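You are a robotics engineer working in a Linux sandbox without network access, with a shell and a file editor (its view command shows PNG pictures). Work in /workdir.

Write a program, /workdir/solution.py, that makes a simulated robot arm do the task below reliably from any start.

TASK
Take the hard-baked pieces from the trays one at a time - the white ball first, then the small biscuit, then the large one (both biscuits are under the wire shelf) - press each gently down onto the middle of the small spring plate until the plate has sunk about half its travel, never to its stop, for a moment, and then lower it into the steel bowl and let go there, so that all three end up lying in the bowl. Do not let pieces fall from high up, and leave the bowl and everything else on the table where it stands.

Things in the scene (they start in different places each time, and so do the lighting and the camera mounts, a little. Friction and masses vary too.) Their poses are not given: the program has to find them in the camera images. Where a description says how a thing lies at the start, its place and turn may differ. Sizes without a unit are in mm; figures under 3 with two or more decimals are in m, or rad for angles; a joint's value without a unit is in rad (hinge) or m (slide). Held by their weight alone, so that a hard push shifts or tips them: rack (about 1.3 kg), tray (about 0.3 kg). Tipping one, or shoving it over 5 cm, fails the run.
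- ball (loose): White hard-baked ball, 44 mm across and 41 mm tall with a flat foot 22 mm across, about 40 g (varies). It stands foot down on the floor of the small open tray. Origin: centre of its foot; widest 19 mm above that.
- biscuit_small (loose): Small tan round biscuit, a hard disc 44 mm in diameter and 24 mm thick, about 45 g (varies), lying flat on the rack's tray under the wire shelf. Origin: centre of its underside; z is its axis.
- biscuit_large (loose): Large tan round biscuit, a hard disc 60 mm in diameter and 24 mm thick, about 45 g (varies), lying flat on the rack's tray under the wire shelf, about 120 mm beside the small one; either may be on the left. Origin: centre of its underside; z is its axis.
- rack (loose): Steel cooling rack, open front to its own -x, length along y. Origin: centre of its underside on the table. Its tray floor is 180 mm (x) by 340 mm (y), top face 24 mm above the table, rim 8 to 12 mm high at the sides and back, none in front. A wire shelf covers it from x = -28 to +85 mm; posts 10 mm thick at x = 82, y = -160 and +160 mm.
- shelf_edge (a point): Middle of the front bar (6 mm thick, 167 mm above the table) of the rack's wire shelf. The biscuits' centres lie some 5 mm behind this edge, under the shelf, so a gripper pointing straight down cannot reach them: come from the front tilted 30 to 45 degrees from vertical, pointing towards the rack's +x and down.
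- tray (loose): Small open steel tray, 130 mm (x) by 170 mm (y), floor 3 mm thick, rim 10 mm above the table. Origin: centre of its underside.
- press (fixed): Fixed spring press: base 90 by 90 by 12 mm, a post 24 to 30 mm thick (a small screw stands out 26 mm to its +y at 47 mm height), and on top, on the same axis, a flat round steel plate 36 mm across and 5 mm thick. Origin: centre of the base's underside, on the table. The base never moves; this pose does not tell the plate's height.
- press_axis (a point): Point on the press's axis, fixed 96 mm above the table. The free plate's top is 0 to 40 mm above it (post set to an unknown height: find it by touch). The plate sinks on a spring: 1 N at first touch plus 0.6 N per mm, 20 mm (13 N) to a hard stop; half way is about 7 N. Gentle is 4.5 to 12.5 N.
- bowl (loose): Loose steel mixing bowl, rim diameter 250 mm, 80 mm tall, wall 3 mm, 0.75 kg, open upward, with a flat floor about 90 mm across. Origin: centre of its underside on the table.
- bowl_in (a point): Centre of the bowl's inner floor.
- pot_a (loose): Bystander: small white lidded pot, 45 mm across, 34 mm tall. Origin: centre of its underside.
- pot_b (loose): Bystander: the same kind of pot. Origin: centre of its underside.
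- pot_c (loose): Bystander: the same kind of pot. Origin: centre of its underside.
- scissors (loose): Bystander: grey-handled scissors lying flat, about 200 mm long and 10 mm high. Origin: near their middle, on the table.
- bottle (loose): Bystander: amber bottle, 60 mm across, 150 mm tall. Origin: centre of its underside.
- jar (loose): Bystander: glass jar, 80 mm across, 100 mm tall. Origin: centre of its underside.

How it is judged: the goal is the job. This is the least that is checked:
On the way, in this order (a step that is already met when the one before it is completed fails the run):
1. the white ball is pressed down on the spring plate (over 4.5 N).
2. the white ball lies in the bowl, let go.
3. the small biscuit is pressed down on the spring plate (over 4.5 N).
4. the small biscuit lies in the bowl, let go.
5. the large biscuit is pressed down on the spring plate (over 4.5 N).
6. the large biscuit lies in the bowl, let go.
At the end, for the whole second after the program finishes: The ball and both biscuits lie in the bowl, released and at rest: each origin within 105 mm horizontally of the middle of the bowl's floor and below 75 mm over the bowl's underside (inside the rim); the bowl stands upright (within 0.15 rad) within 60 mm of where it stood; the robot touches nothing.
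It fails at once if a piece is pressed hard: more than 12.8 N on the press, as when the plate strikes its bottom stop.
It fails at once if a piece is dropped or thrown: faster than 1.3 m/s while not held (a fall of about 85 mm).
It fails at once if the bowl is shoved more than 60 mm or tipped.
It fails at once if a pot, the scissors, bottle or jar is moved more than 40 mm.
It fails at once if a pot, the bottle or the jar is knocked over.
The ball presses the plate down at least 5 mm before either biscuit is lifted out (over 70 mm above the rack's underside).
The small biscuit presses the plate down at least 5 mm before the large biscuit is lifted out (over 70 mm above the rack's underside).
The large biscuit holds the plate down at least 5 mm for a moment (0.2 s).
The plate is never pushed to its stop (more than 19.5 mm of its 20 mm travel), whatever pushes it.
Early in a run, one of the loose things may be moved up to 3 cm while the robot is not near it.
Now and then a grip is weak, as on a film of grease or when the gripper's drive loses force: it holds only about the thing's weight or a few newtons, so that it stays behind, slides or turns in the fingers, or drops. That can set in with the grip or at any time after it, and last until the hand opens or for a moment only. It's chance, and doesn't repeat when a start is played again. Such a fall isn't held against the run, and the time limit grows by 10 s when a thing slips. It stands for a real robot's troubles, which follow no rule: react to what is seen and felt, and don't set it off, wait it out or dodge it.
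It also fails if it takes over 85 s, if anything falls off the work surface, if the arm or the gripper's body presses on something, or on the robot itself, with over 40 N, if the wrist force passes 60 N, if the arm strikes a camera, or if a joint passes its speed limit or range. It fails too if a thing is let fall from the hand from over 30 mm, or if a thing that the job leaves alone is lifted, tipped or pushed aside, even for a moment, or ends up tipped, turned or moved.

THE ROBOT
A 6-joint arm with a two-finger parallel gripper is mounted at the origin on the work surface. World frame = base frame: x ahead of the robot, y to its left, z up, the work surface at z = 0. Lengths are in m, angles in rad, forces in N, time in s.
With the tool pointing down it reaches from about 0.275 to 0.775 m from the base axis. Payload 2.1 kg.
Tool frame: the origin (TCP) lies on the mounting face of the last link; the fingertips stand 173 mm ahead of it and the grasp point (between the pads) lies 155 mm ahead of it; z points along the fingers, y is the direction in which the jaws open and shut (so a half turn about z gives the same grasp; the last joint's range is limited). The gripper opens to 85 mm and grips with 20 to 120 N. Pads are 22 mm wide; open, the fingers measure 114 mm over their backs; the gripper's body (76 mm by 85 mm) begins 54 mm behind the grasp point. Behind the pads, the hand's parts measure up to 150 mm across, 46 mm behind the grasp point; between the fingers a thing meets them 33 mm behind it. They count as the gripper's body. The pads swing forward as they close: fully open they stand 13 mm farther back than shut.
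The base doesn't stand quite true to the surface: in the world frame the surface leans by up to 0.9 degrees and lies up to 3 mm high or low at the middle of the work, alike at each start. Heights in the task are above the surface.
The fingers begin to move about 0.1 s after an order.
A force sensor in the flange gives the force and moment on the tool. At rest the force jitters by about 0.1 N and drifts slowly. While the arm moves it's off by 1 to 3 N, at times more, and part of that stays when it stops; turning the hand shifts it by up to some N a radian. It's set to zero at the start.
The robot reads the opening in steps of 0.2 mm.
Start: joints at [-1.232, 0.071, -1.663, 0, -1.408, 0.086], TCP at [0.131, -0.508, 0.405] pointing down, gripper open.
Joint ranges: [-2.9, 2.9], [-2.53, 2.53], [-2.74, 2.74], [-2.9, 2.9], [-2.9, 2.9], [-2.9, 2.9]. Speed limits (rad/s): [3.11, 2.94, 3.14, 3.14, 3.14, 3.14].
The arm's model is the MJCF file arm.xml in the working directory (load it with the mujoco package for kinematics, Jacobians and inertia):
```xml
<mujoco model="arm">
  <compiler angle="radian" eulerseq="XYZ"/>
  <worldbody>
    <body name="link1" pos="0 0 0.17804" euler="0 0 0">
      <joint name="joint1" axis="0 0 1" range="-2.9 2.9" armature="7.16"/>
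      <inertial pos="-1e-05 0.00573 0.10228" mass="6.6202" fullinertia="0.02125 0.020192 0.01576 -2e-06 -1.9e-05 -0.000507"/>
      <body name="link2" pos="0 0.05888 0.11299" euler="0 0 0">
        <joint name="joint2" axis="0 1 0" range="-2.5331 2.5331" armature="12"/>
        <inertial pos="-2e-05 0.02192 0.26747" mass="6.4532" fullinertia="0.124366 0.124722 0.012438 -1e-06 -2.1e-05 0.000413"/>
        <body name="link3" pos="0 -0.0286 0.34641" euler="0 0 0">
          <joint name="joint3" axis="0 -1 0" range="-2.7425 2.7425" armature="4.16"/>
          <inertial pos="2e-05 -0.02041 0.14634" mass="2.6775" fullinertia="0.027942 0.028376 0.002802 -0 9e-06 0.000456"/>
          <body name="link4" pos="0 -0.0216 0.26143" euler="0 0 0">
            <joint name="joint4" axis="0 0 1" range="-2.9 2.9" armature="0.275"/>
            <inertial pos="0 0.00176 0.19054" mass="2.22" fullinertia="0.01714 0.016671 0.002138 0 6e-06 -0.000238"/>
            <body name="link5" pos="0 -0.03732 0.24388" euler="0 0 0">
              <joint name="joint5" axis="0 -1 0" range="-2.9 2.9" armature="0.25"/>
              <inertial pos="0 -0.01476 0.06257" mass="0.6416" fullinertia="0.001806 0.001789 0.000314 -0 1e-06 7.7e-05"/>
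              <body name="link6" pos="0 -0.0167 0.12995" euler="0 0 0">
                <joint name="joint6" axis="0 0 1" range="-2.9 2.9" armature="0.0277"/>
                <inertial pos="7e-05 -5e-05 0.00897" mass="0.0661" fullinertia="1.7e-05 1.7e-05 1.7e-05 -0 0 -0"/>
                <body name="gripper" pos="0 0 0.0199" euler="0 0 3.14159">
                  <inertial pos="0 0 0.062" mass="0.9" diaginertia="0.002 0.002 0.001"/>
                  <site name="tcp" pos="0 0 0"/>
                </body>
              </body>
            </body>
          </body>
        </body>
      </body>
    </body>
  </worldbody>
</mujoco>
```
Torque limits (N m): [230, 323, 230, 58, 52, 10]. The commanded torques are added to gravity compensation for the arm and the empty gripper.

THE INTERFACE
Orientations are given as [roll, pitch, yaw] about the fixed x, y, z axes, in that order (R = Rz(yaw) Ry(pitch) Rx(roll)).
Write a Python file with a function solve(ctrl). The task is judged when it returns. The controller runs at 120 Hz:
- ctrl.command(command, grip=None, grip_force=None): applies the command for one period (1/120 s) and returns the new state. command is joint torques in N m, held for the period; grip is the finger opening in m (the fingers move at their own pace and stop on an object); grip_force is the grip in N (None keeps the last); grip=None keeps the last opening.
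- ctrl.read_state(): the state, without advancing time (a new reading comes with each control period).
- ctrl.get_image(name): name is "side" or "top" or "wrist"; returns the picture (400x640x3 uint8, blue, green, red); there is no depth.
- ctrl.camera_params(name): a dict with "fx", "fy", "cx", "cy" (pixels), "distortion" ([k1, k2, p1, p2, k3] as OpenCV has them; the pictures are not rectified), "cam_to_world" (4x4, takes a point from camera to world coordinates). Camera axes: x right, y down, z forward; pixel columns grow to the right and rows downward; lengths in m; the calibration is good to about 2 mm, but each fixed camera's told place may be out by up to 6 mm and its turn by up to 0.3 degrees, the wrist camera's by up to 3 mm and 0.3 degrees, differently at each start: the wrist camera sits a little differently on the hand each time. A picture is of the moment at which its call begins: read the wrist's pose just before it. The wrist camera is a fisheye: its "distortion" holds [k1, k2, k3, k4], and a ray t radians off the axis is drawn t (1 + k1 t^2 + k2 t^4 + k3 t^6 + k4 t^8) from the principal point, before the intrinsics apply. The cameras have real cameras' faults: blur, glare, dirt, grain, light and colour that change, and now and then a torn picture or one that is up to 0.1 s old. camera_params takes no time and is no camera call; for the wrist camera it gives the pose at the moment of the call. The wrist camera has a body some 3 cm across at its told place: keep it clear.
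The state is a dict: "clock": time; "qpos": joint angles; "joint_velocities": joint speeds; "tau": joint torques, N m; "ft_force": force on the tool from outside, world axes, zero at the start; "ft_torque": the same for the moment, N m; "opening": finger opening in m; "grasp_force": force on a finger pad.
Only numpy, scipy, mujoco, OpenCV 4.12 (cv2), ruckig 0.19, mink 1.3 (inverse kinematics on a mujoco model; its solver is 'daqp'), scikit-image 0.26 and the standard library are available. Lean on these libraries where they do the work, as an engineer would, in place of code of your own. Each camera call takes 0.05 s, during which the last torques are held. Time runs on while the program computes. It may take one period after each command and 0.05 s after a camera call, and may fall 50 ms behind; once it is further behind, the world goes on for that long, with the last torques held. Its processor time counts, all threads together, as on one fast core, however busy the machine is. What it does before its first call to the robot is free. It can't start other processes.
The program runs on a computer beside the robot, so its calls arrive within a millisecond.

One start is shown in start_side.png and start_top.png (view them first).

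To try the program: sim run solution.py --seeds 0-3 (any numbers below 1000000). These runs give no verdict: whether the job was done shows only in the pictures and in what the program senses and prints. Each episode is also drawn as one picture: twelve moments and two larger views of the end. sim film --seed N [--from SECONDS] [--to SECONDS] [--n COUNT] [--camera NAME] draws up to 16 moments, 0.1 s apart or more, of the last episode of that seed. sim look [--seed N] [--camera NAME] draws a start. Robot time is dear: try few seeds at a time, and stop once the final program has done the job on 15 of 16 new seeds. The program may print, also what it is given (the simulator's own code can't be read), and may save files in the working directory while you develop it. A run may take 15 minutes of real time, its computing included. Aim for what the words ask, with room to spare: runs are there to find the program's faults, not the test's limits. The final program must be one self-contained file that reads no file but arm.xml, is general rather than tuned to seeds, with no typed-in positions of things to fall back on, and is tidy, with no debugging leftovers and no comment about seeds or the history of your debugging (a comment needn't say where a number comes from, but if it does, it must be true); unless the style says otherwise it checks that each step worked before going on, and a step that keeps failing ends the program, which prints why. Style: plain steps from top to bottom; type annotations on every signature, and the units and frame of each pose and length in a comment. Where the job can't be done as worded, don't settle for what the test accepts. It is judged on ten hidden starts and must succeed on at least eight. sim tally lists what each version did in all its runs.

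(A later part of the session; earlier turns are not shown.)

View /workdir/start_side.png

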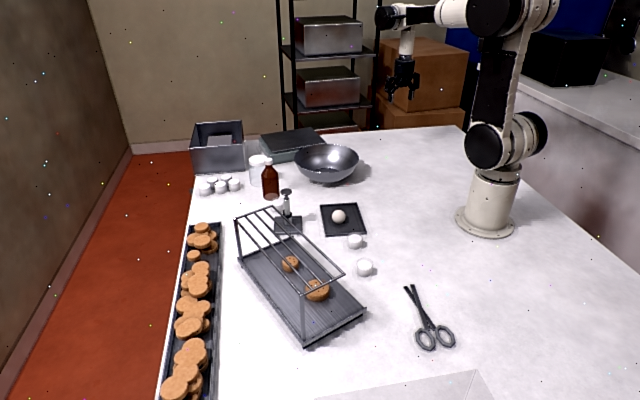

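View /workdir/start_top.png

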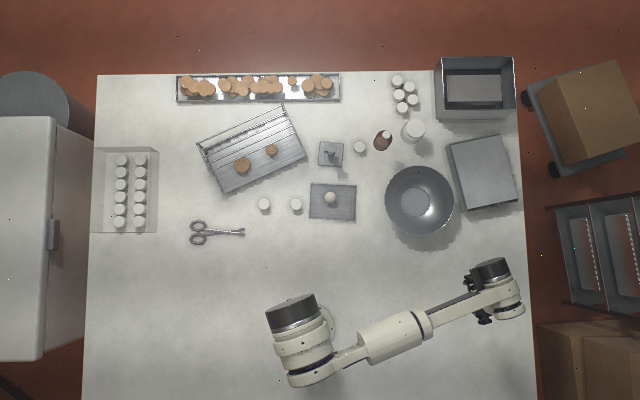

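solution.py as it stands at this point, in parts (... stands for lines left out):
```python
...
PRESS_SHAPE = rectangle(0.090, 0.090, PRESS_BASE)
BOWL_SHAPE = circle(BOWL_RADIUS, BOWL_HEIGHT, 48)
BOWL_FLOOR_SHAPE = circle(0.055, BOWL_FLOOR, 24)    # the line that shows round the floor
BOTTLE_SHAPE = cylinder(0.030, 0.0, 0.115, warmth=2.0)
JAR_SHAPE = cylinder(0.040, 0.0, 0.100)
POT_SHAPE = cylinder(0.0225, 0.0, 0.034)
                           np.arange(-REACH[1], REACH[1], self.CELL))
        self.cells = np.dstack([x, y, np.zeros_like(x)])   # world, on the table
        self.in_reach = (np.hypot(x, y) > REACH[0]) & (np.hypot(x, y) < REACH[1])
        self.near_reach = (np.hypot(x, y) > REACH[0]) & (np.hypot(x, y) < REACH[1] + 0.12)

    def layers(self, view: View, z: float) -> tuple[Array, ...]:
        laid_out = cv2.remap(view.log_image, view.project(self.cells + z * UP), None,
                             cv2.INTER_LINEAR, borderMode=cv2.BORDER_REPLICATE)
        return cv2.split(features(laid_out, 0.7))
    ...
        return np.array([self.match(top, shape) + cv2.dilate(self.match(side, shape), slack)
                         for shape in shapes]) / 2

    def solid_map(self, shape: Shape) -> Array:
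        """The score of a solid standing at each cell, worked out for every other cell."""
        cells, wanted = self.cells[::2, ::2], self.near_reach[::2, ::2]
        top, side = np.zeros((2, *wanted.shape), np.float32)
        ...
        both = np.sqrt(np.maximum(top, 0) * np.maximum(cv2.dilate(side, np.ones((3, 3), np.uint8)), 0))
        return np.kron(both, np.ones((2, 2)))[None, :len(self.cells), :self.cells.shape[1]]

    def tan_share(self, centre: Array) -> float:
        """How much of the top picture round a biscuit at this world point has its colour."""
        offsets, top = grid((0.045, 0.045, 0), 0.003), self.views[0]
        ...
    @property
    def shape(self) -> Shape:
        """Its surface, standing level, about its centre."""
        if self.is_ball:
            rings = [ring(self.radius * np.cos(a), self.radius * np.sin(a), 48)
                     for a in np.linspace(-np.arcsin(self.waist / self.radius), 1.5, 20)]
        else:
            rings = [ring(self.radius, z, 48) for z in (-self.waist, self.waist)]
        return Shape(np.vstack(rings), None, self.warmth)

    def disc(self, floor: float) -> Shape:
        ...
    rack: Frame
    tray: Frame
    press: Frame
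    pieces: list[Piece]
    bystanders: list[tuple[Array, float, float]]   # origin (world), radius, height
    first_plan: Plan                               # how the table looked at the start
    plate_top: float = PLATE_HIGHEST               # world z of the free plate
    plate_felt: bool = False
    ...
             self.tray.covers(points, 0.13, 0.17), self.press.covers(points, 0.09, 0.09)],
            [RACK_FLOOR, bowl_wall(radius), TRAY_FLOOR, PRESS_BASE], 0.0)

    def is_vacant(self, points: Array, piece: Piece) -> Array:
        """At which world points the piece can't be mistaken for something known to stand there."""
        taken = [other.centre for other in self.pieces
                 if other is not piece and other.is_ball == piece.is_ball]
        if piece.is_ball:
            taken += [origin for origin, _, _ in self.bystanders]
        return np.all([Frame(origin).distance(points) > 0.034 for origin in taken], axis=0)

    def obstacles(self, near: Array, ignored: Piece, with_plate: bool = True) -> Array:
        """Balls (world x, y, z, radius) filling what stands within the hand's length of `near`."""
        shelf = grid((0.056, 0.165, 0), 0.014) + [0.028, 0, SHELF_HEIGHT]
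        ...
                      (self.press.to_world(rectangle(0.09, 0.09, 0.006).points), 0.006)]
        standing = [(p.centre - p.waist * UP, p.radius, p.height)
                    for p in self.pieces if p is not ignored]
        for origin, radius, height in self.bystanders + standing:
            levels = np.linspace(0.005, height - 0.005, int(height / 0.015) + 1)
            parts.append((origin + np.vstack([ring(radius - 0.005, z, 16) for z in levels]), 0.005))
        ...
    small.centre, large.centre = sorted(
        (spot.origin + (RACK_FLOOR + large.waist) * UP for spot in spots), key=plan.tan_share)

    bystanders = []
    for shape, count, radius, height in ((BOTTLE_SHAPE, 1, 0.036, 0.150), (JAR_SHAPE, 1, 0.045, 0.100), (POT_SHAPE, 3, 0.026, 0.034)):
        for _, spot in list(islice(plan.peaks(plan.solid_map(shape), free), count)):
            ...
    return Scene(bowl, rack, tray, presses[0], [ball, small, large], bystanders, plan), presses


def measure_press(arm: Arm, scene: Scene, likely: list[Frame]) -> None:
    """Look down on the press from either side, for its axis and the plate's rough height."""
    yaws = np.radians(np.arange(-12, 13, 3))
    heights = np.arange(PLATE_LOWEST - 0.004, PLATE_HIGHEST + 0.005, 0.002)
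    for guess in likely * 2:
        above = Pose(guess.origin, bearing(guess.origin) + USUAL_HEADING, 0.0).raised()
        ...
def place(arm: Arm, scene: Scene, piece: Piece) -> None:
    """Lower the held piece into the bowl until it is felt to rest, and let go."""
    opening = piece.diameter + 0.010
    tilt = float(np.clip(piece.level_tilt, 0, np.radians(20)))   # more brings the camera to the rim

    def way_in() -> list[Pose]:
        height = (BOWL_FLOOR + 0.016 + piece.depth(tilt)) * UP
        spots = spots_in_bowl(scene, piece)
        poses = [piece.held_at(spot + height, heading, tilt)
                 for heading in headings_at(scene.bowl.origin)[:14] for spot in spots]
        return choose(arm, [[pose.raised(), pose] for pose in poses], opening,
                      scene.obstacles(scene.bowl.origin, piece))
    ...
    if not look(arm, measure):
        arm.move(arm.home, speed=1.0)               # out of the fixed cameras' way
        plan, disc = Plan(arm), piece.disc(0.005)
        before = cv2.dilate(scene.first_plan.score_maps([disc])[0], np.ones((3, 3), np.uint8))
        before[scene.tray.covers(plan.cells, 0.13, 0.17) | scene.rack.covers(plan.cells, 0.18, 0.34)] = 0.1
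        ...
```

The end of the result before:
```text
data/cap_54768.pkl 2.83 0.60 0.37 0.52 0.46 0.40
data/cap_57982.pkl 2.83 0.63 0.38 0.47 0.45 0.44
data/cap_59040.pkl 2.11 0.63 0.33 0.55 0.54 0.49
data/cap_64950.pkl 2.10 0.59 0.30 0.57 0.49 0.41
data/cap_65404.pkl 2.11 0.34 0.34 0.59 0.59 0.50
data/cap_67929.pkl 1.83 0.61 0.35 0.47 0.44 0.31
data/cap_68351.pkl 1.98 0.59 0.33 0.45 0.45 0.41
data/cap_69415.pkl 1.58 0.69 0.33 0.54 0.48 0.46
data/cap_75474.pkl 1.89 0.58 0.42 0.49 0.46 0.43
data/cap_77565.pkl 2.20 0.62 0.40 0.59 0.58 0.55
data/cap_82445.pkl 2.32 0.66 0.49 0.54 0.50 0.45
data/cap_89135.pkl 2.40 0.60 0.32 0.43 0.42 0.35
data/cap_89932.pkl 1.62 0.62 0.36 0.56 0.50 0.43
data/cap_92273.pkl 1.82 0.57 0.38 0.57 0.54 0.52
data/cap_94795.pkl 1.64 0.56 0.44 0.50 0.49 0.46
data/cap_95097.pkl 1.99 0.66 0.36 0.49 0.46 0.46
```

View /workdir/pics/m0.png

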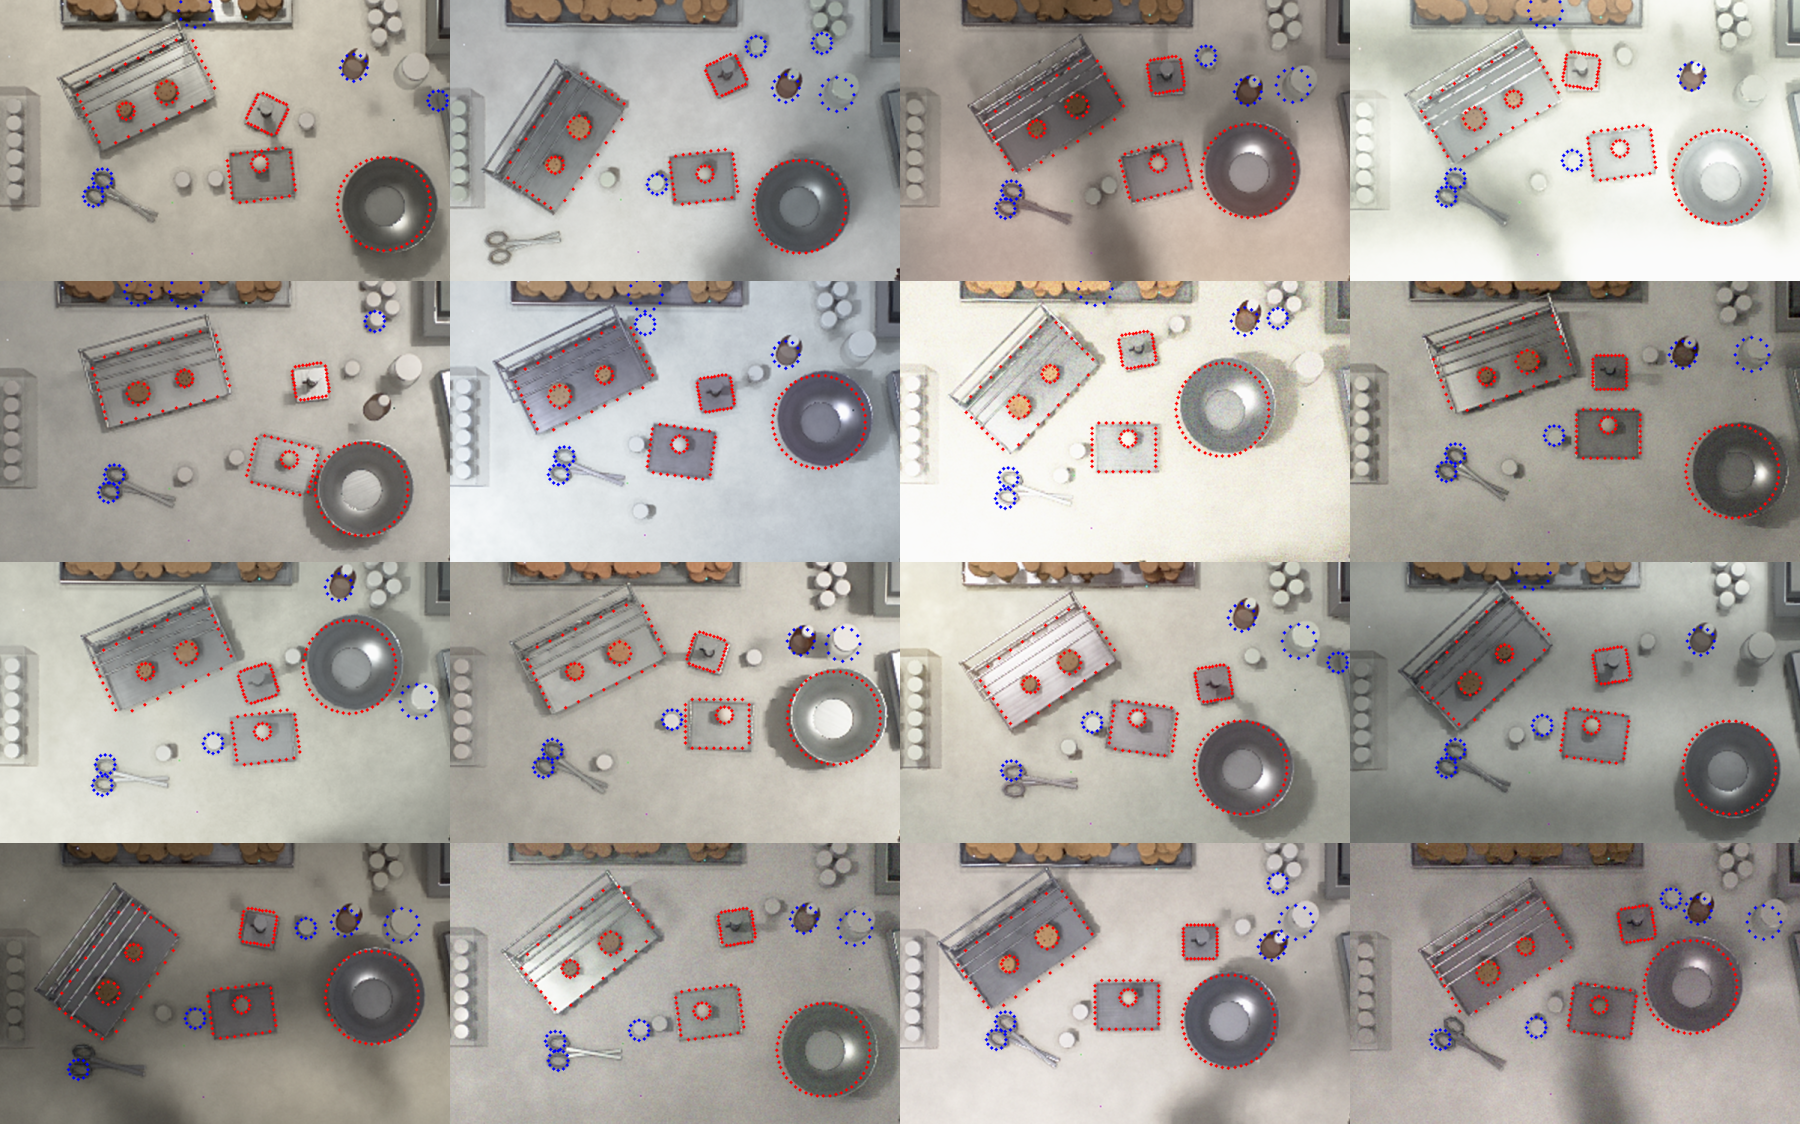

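```bash
cd /workdir; python - <<'E'
s=open('solution.py').read()
def rep(a,b,n=1):
    global s
    assert s.count(a)>=1,a
    s=s.replace(a,b)
def cut(a,b,new=''):
    global s
    i=s.index(a); j=s.index(b,i); s=s[:i]+new+s[j:]
cut("    def solid_map","    def tan_share")
cut("BOTTLE_SHAPE =","POT_SHAPE","BOTTLE_SHAPE = circle(0.032, 0.050, warmth=3.0)\n")
cut("        self.near_reach","\n    def layers")
cut("    bystanders = []","\n\n\ndef measure_press","""    bottle = next(find(BOTTLE_SHAPE, free & plan.in_reach))
    return Scene(bowl, rack, tray, presses[0], bottle, [ball, small, large], plan), presses""")
cut("    pieces: list[Piece]\n","    first_plan","    bottle: Frame\n    pieces: list[Piece]\n")
cut("    def is_vacant","    def obstacles",'''    def is_vacant(self, points: Array, piece: Piece) -> Array:
        """Which world points are clear of the other pieces that look like this one."""
        return np.all([(Frame(other.centre).distance(points) > 0.034) | (other.is_ball != piece.is_ball)
                       for other in self.pieces if other is not piece], axis=0)

''')
rep("in self.bystanders + standing:","in [(self.bottle.origin, 0.040, 0.150), *standing]:")
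rep("headings_at(scene.bowl.origin)[:14]","headings_at(scene.bowl.origin)[:7]")
rep("np.radians(20)))   # more","np.radians(18)))   # more")
rep("rings = [ring(self.radius, z, 48) for z in (-self.waist, self.waist)]\n        return Shape(np.vstack(rings), None, self.warmth)","XX")
cut("        if self.is_ball:\n            rings","\n    def disc",'''        if not self.is_ball:
            return cylinder(self.radius, -self.waist, self.waist, self.warmth)
        latitudes = np.linspace(-np.arcsin(self.waist / self.radius), 1.5, 20)
        rings = [ring(self.radius * np.cos(a), self.radius * np.sin(a), 48) for a in latitudes]
        return Shape(np.vstack(rings), None, self.warmth)
''')
open('solution.py','w').write(s)
E
sim run dev/rec.py --seeds 0-1; python dev/show.py 57982
```

```text
seed 0: ran (57.08 s, 0.84 s of it while the program computed)
  peaks (forces smoothed over 0.04 s; joint_speed as a share of its limit): {'wrist_N': 14.6, 'joint_speed': 0.71}
  printed:
    Setback: the large biscuit slid in the fingers
    All three pieces are pressed and lie in the bowl.
    key 75474 end 55.6417 |  34.7- 40.9 pick SETBACK the large biscuit slid in the fingers
seed 1: ran (50.69 s, 0.58 s of it while the program computed)
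  peaks (forces smoothed over 0.04 s; joint_speed as a share of its limit): {'wrist_N': 13.06, 'joint_speed': 0.71}
  printed:
    All three pieces are pressed and lie in the bowl.
    key 57982 end 49.3417 | 
seed 0 drawn, picture: /workdir/pics/film_20_0.png
seed 1 drawn, picture: /workdir/pics/film_20_1.png
2 run
  0.0-  0.4 survey 
  0.4-  3.6 measure_press s=0.67 [ 707.6 -100.6    0. ] top 126.0 z 8.0
  3.6-  3.6 choose head 34 rel 38 tilt 0 gap 21.9
  5.1-  5.1 measure_piece s=0.66 white ball [450.8 -40.   22. ]
  5.1-  5.1 choose head 21 rel 26 tilt 0 gap 20.7
  6.4-  6.4 measure_piece s=0.72 white ball [451.4 -40.   22. ]
  8.4-  8.4 sight_in_hand 0.44 [-0.  -0.5  3. ] 0
  7.8-  8.4 close_on 41.4 50N centre [451.  -40.3  23.2] exp [ 0.  -0.5  2.5]
  9.0-  9.0 sight_in_hand 0.46 [-0.  -0.5  3.5] 0
  9.0-  9.0 measure_in_hand s=0.46 [ 0.  -0.5  2.5] tilt 0 shifted False open 41.4 51N
  3.6-  9.8 pick 
  9.8-  9.8 choose head 30 rel 38 tilt 0 gap 63.4
 11.3- 11.3 sight_in_hand 0.30 [-0. -1.  4.] 0
 11.3- 11.3 measure_in_hand s=0.30 [ 0.  -0.5  2.5] tilt 0 shifted False open 41.4 51N
 11.5- 11.5 sight_in_hand 0.30 [-0. -1.  4.] 0
 11.5- 11.5 measure_in_hand s=0.30 [ 0.  -0.5  2.5] tilt 0 shifted False open 41.4 51N
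 12.0- 13.9 push_plate F=6.49 z=136.9
 14.1- 14.1 sight_in_hand 0.45 [-0. -1.  5.] 0
 14.1- 14.1 measure_in_hand s=0.45 [ 0.  -0.5  2.5] tilt 0 shifted False open 41.4 51N
  9.8- 14.7 press 
 14.7- 14.7 choose head -1 rel 35 tilt 0 gap 15.7
 16.1- 16.1 sight_in_hand 0.51 [ 0.  -0.5  5. ] 0
 16.1- 16.1 measure_in_hand s=0.51 [ 0.  -0.5  2.5] tilt 0 shifted False open 41.4 51N
 16.1- 16.1 measure_bowl s=0.74 [ 360.  -298.4    0. ]
 16.1- 16.1 choose head -2 rel 35 tilt 0 gap 15.8
 14.7- 19.1 place 
 19.2- 19.2 measure_piece s=0.65 white ball [ 391.2 -298.2   22. ]
 19.1- 19.2 find_again 
 19.2- 19.2 choose head 53 rel 14 tilt 40 gap 22.9
 20.7- 20.7 measure_rack s=0.74 [534.8 343.    0. ] 56
 20.7- 20.7 measure_piece s=0.88 small biscuit [468.4 362.6  36. ]
 20.7- 20.7 choose head 52 rel 14 tilt 40 gap 26.5
 21.8- 21.8 measure_piece s=0.83 small biscuit [469.6 365.6  36. ]
 24.0- 24.0 sight_in_hand 0.52 [ 5.7 -0.5  6.8] 0
 23.4- 24.0 close_on 40.3 49N centre [468.8 364.3  36.9] exp [ 7.  -0.5  8.4]
 24.6- 24.6 sight_in_hand 0.56 [ 5.7 -0.5  6.8] 0
 24.6- 24.6 measure_in_hand s=0.56 [ 7.  -0.5  8.4] tilt 40 shifted False open 40.3 50N
 19.2- 25.6 pick 
 25.6- 25.6 choose head 30 rel 38 tilt 40 gap 37.1
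 27.2- 27.2 sight_in_hand 0.41 [ 6.1 -0.5  7.2] 0
 27.2- 27.2 measure_in_hand s=0.41 [ 7.  -0.5  8.4] tilt 40 shifted False open 40.3 50N
 27.8- 29.2 push_plate F=6.76 z=135.3
 29.4- 29.4 sight_in_hand 0.50 [ 5.7 -0.5  6.8] 0
 29.4- 29.4 measure_in_hand s=0.50 [ 7.  -0.5  8.4] tilt 40 shifted False open 40.3 51N
 25.6- 30.0 press 
 30.0- 30.0 choose head 22 rel 66 tilt 18 gap 15.1
 31.4- 31.4 sight_in_hand 0.57 [6.4 2.5 7.6] 0
 31.4- 31.4 measure_in_hand s=0.57 [ 7.  -0.5  8.4] tilt 40 shifted False open 40.3 50N
 31.4- 31.4 measure_piece s=0.63 white ball [ 394.2 -297.    22. ]
 31.4- 31.4 measure_bowl s=0.65 [ 360. -296.    0.]
 31.4- 31.4 choose head 35 rel 78 tilt 18 gap 18.4
 30.0- 35.1 place 
 35.2- 35.2 measure_piece s=0.82 small biscuit [ 331.9 -318.7   15. ]
 35.1- 35.2 find_again 
 35.2- 35.2 choose head 54 rel 26 tilt 36 gap 21.1
 36.8- 36.8 measure_rack s=0.75 [519.2 347.2   0. ] 56
 36.8- 36.8 measure_piece s=0.90 large biscuit [567.2 293.8  36. ]
 36.8- 36.8 choose head 53 rel 26 tilt 36 gap 20.1
 37.7- 37.7 measure_piece s=0.85 large biscuit [567.8 296.2  36. ]
 39.8- 39.8 sight_in_hand 0.60 [ 3.9 -0.5  5.4] 0
 39.2- 39.8 close_on 56.9 50N centre [567.5 295.6  36.5] exp [ 5.1 -0.5  7. ]
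 40.4- 40.4 sight_in_hand 0.59 [ 4.2 -1.   5.8] 0
 40.4- 40.4 measure_in_hand s=0.59 [ 5.1 -0.5  7. ] tilt 36 shifted False open 56.7 53N
 35.2- 41.3 pick 
 41.3- 41.3 choose head 30 rel 38 tilt 36 gap 38.1
 42.6- 42.6 sight_in_hand 0.52 [5.1 3.  7. ] 0
 42.6- 42.6 measure_in_hand s=0.52 [ 5.1 -0.5  7. ] tilt 36 shifted False open 56.7 53N
 43.2- 44.5 push_plate F=6.72 z=133.6
 44.7- 44.7 sight_in_hand 0.59 [ 4.2 -0.   5.8] 0
 44.7- 44.7 measure_in_hand s=0.59 [ 5.1 -0.5  7. ] tilt 36 shifted False open 56.7 54N
 41.3- 45.3 press 
 45.3- 45.3 choose head -1 rel 36 tilt 18 gap 5.2
 46.7- 46.7 sight_in_hand 0.58 [ 4.5 -0.5  6.2] 0
 46.7- 46.7 measure_in_hand s=0.58 [ 5.1 -0.5  7. ] tilt 36 shifted False open 56.7 53N
 46.7- 46.7 measure_piece s=0.65 white ball [ 391.8 -298.8   22. ]
 46.7- 46.7 measure_piece s=0.82 small biscuit [ 331.3 -322.3   15. ]
 46.7- 46.7 measure_bowl s=0.66 [ 358.8 -299.6    0. ]
 46.7- 46.7 choose head -2 rel 36 tilt 18 gap 5.2
 45.3- 49.2 place 
 49.3- 49.3 measure_piece s=0.76 large biscuit [ 336.2 -272.3   15. ]
 49.2- 49.3 find_again
```

View /workdir/pics/film_20_1.png

```bash
cd /workdir; python dev/show.py 75474 18 60
```

View /workdir/pics/m0.png

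View /workdir/pics/m1.png

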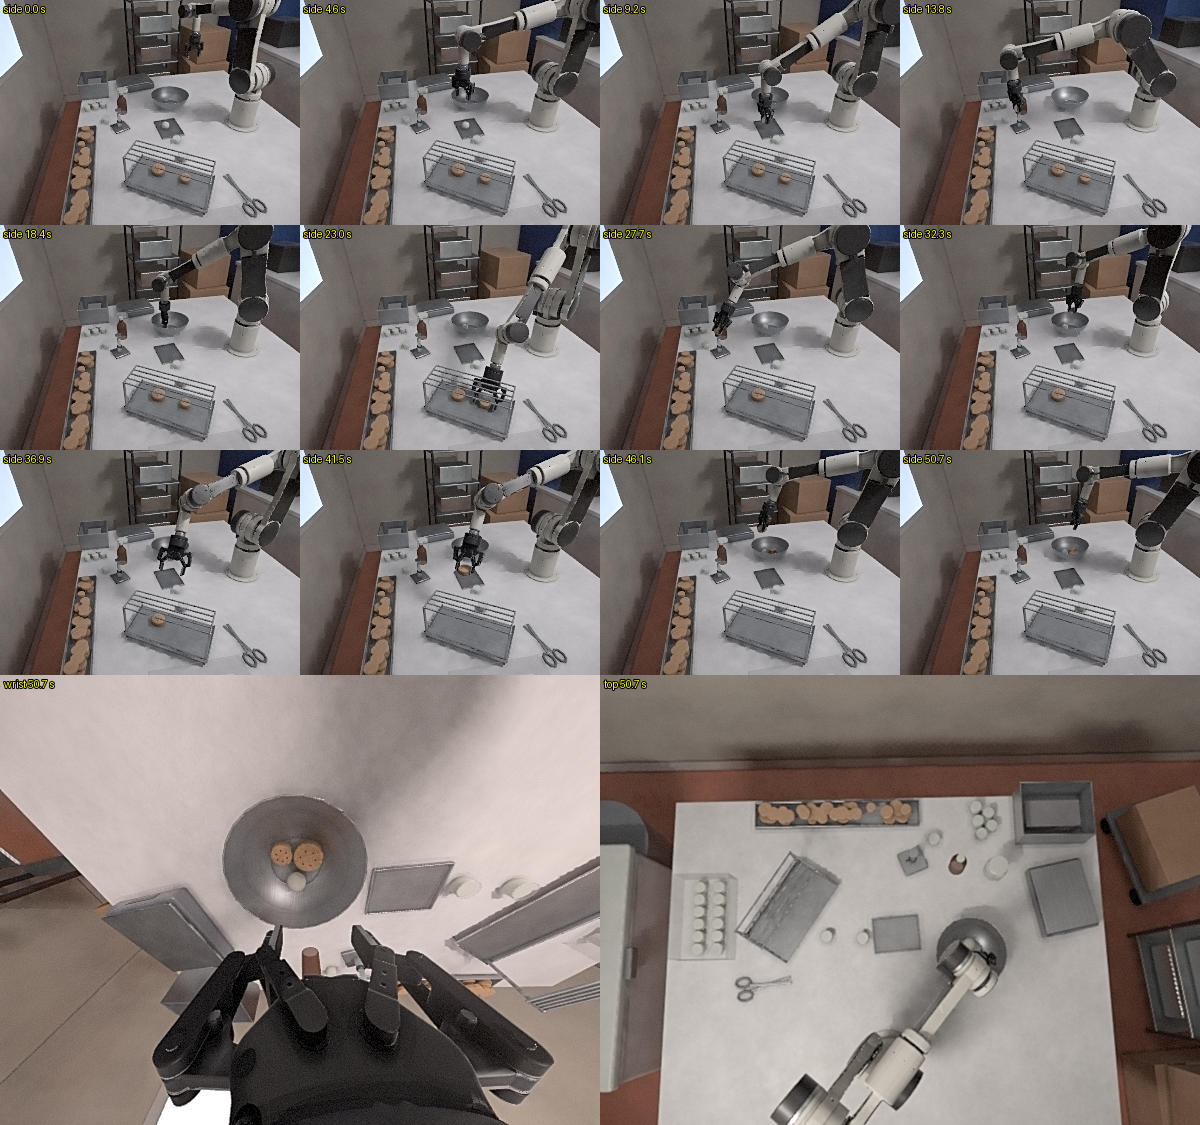

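```text
 14.2- 18.3 place 
 18.4- 18.4 measure_piece s=0.42 white ball [ 654.3 -282.    22. ]
 18.3- 18.4 find_again 
 18.4- 18.4 choose head 37 rel 14 tilt 44 gap 16.9
 20.3- 20.3 measure_rack s=0.70 [667.6 224.4   0. ] 25
 20.3- 20.3 measure_piece s=0.80 small biscuit [608.6 265.4  36. ]
 20.3- 20.3 choose head 38 rel 14 tilt 36 gap 22.2
 21.9- 21.9 measure_piece s=0.66 small biscuit [608.6 266.   36. ]
 24.0- 24.0 sight_in_hand 0.61 [5.6 3.  7.7] 8
 23.4- 24.0 close_on 40.3 49N centre [608.1 265.5  36.5] exp [6.5 3.  8.9]
 24.6- 24.6 sight_in_hand 0.64 [5.9 3.  8.1] 8
 24.6- 24.6 measure_in_hand s=0.64 [6.5 3.  8.9] tilt 36 shifted False open 40.3 50N
 18.4- 25.5 pick 
 25.5- 25.5 choose head 34 rel 38 tilt 36 gap 75.2
 26.6- 26.6 sight_in_hand 0.64 [5.9 3.  8.1] 8
 26.6- 26.6 measure_in_hand s=0.64 [6.5 3.  8.9] tilt 36 shifted False open 40.3 50N
 27.2- 28.6 push_plate F=7.16 z=122.4
 28.8- 28.8 sight_in_hand 0.68 [5.6 3.  7.7] 8
 28.8- 28.8 measure_in_hand s=0.68 [6.5 3.  8.9] tilt 36 shifted False open 40.3 51N
 25.5- 29.5 press 
 29.5- 29.5 choose head 49 rel 77 tilt 18 gap 15.0
 30.6- 30.6 sight_in_hand 0.67 [5.9 3.  8.1] 8
 30.6- 30.6 measure_in_hand s=0.67 [6.5 3.  8.9] tilt 36 shifted False open 40.3 50N
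 30.6- 30.6 measure_piece s=0.41 white ball [ 653.7 -280.8   22. ]
 30.6- 30.6 measure_bowl s=0.58 [ 620.6 -288.2    0. ]
 30.6- 30.6 choose head 13 rel 38 tilt 18 gap 11.3
 29.5- 34.5 place 
 34.7- 34.7 measure_piece s=0.75 small biscuit [ 585.9 -278.5   15. ]
 34.5- 34.7 find_again 
 34.7- 34.7 choose head 27 rel 14 tilt 36 gap 39.5
 36.0- 36.0 measure_rack s=0.69 [650.2 217.8   0. ] 24
 36.0- 36.0 measure_piece s=0.83 large biscuit [658.4 151.4  36. ]
 36.0- 36.0 choose head 27 rel 14 tilt 36 gap 20.7
 36.9- 36.9 measure_piece s=0.79 large biscuit [660.2 153.2  36. ]
 39.1- 39.1 sight_in_hand 0.51 [7.1 3.  9.8] 16
 38.5- 39.1 close_on 56.7 50N centre [660.5 153.4  35.7] exp [5.1 3.  7. ]
 39.6- 39.6 sight_in_hand 0.55 [4.5 3.  6.2] 0
 39.6- 39.6 measure_in_hand s=0.55 [2.4 3.  3.3] tilt 36 shifted True open 56.5 53N
 34.7- 40.9 pick SETBACK the large biscuit slid in the fingers
 40.9- 42.7 back_out 
 42.8- 42.8 measure_piece s=0.83 large biscuit [647.9 148.6  36. ]
 42.7- 42.8 find_again 
 42.8- 42.8 choose head 27 rel 14 tilt 36 gap 29.5
 43.3- 43.3 measure_rack s=0.66 [648.4 214.8   0. ] 22
 43.3- 43.3 measure_piece s=0.82 large biscuit [647.9 148.6  36. ]
 43.3- 43.3 choose head 27 rel 14 tilt 36 gap 25.1
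 44.3- 44.3 measure_piece s=0.59 large biscuit [650.3 150.4  36. ]
 46.4- 46.4 sight_in_hand 0.57 [3.  3.5 4.1] 0
 45.8- 46.4 close_on 56.7 50N centre [650.6 150.6  35.7] exp [5.1 3.5 7. ]
 47.0- 47.0 sight_in_hand 0.55 [4.5 3.  6.2] 0
 47.0- 47.0 measure_in_hand s=0.55 [5.1 3.5 7. ] tilt 36 shifted False open 56.5 53N
 42.8- 47.9 pick 
 47.9- 47.9 choose head 34 rel 38 tilt 36 gap 70.7
 48.8- 48.8 sight_in_hand 0.57 [4.8 3.  6.6] 0
 48.8- 48.8 measure_in_hand s=0.57 [5.1 3.5 7. ] tilt 36 shifted False open 56.5 53N
 49.5- 50.9 push_plate F=7.41 z=119.6
 51.1- 51.1 sight_in_hand 0.56 [5.1 3.  7. ] 8
 51.1- 51.1 measure_in_hand s=0.56 [5.1 3.5 7. ] tilt 36 shifted False open 56.5 54N
 47.9- 51.7 press 
 51.7- 51.7 choose head 61 rel 88 tilt 18 gap 10.9
 52.9- 52.9 sight_in_hand 0.64 [4.8 3.  6.6] 0
 52.9- 52.9 measure_in_hand s=0.64 [5.1 3.5 7. ] tilt 36 shifted False open 56.5 53N
 52.9- 52.9 measure_piece s=0.61 white ball [ 652.5 -280.2   22. ]
 52.9- 52.9 measure_piece s=0.79 small biscuit [ 584.1 -275.5   15. ]
 52.9- 52.9 measure_bowl s=0.54 [ 620. -287.    0.]
 52.9- 52.9 choose head 61 rel 88 tilt 18 gap 11.2
 51.7- 55.5 place 
 55.6- 55.6 measure_piece s=0.68 large biscuit [ 609.7 -323.7   15. ]
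 55.5- 55.6 find_again
```

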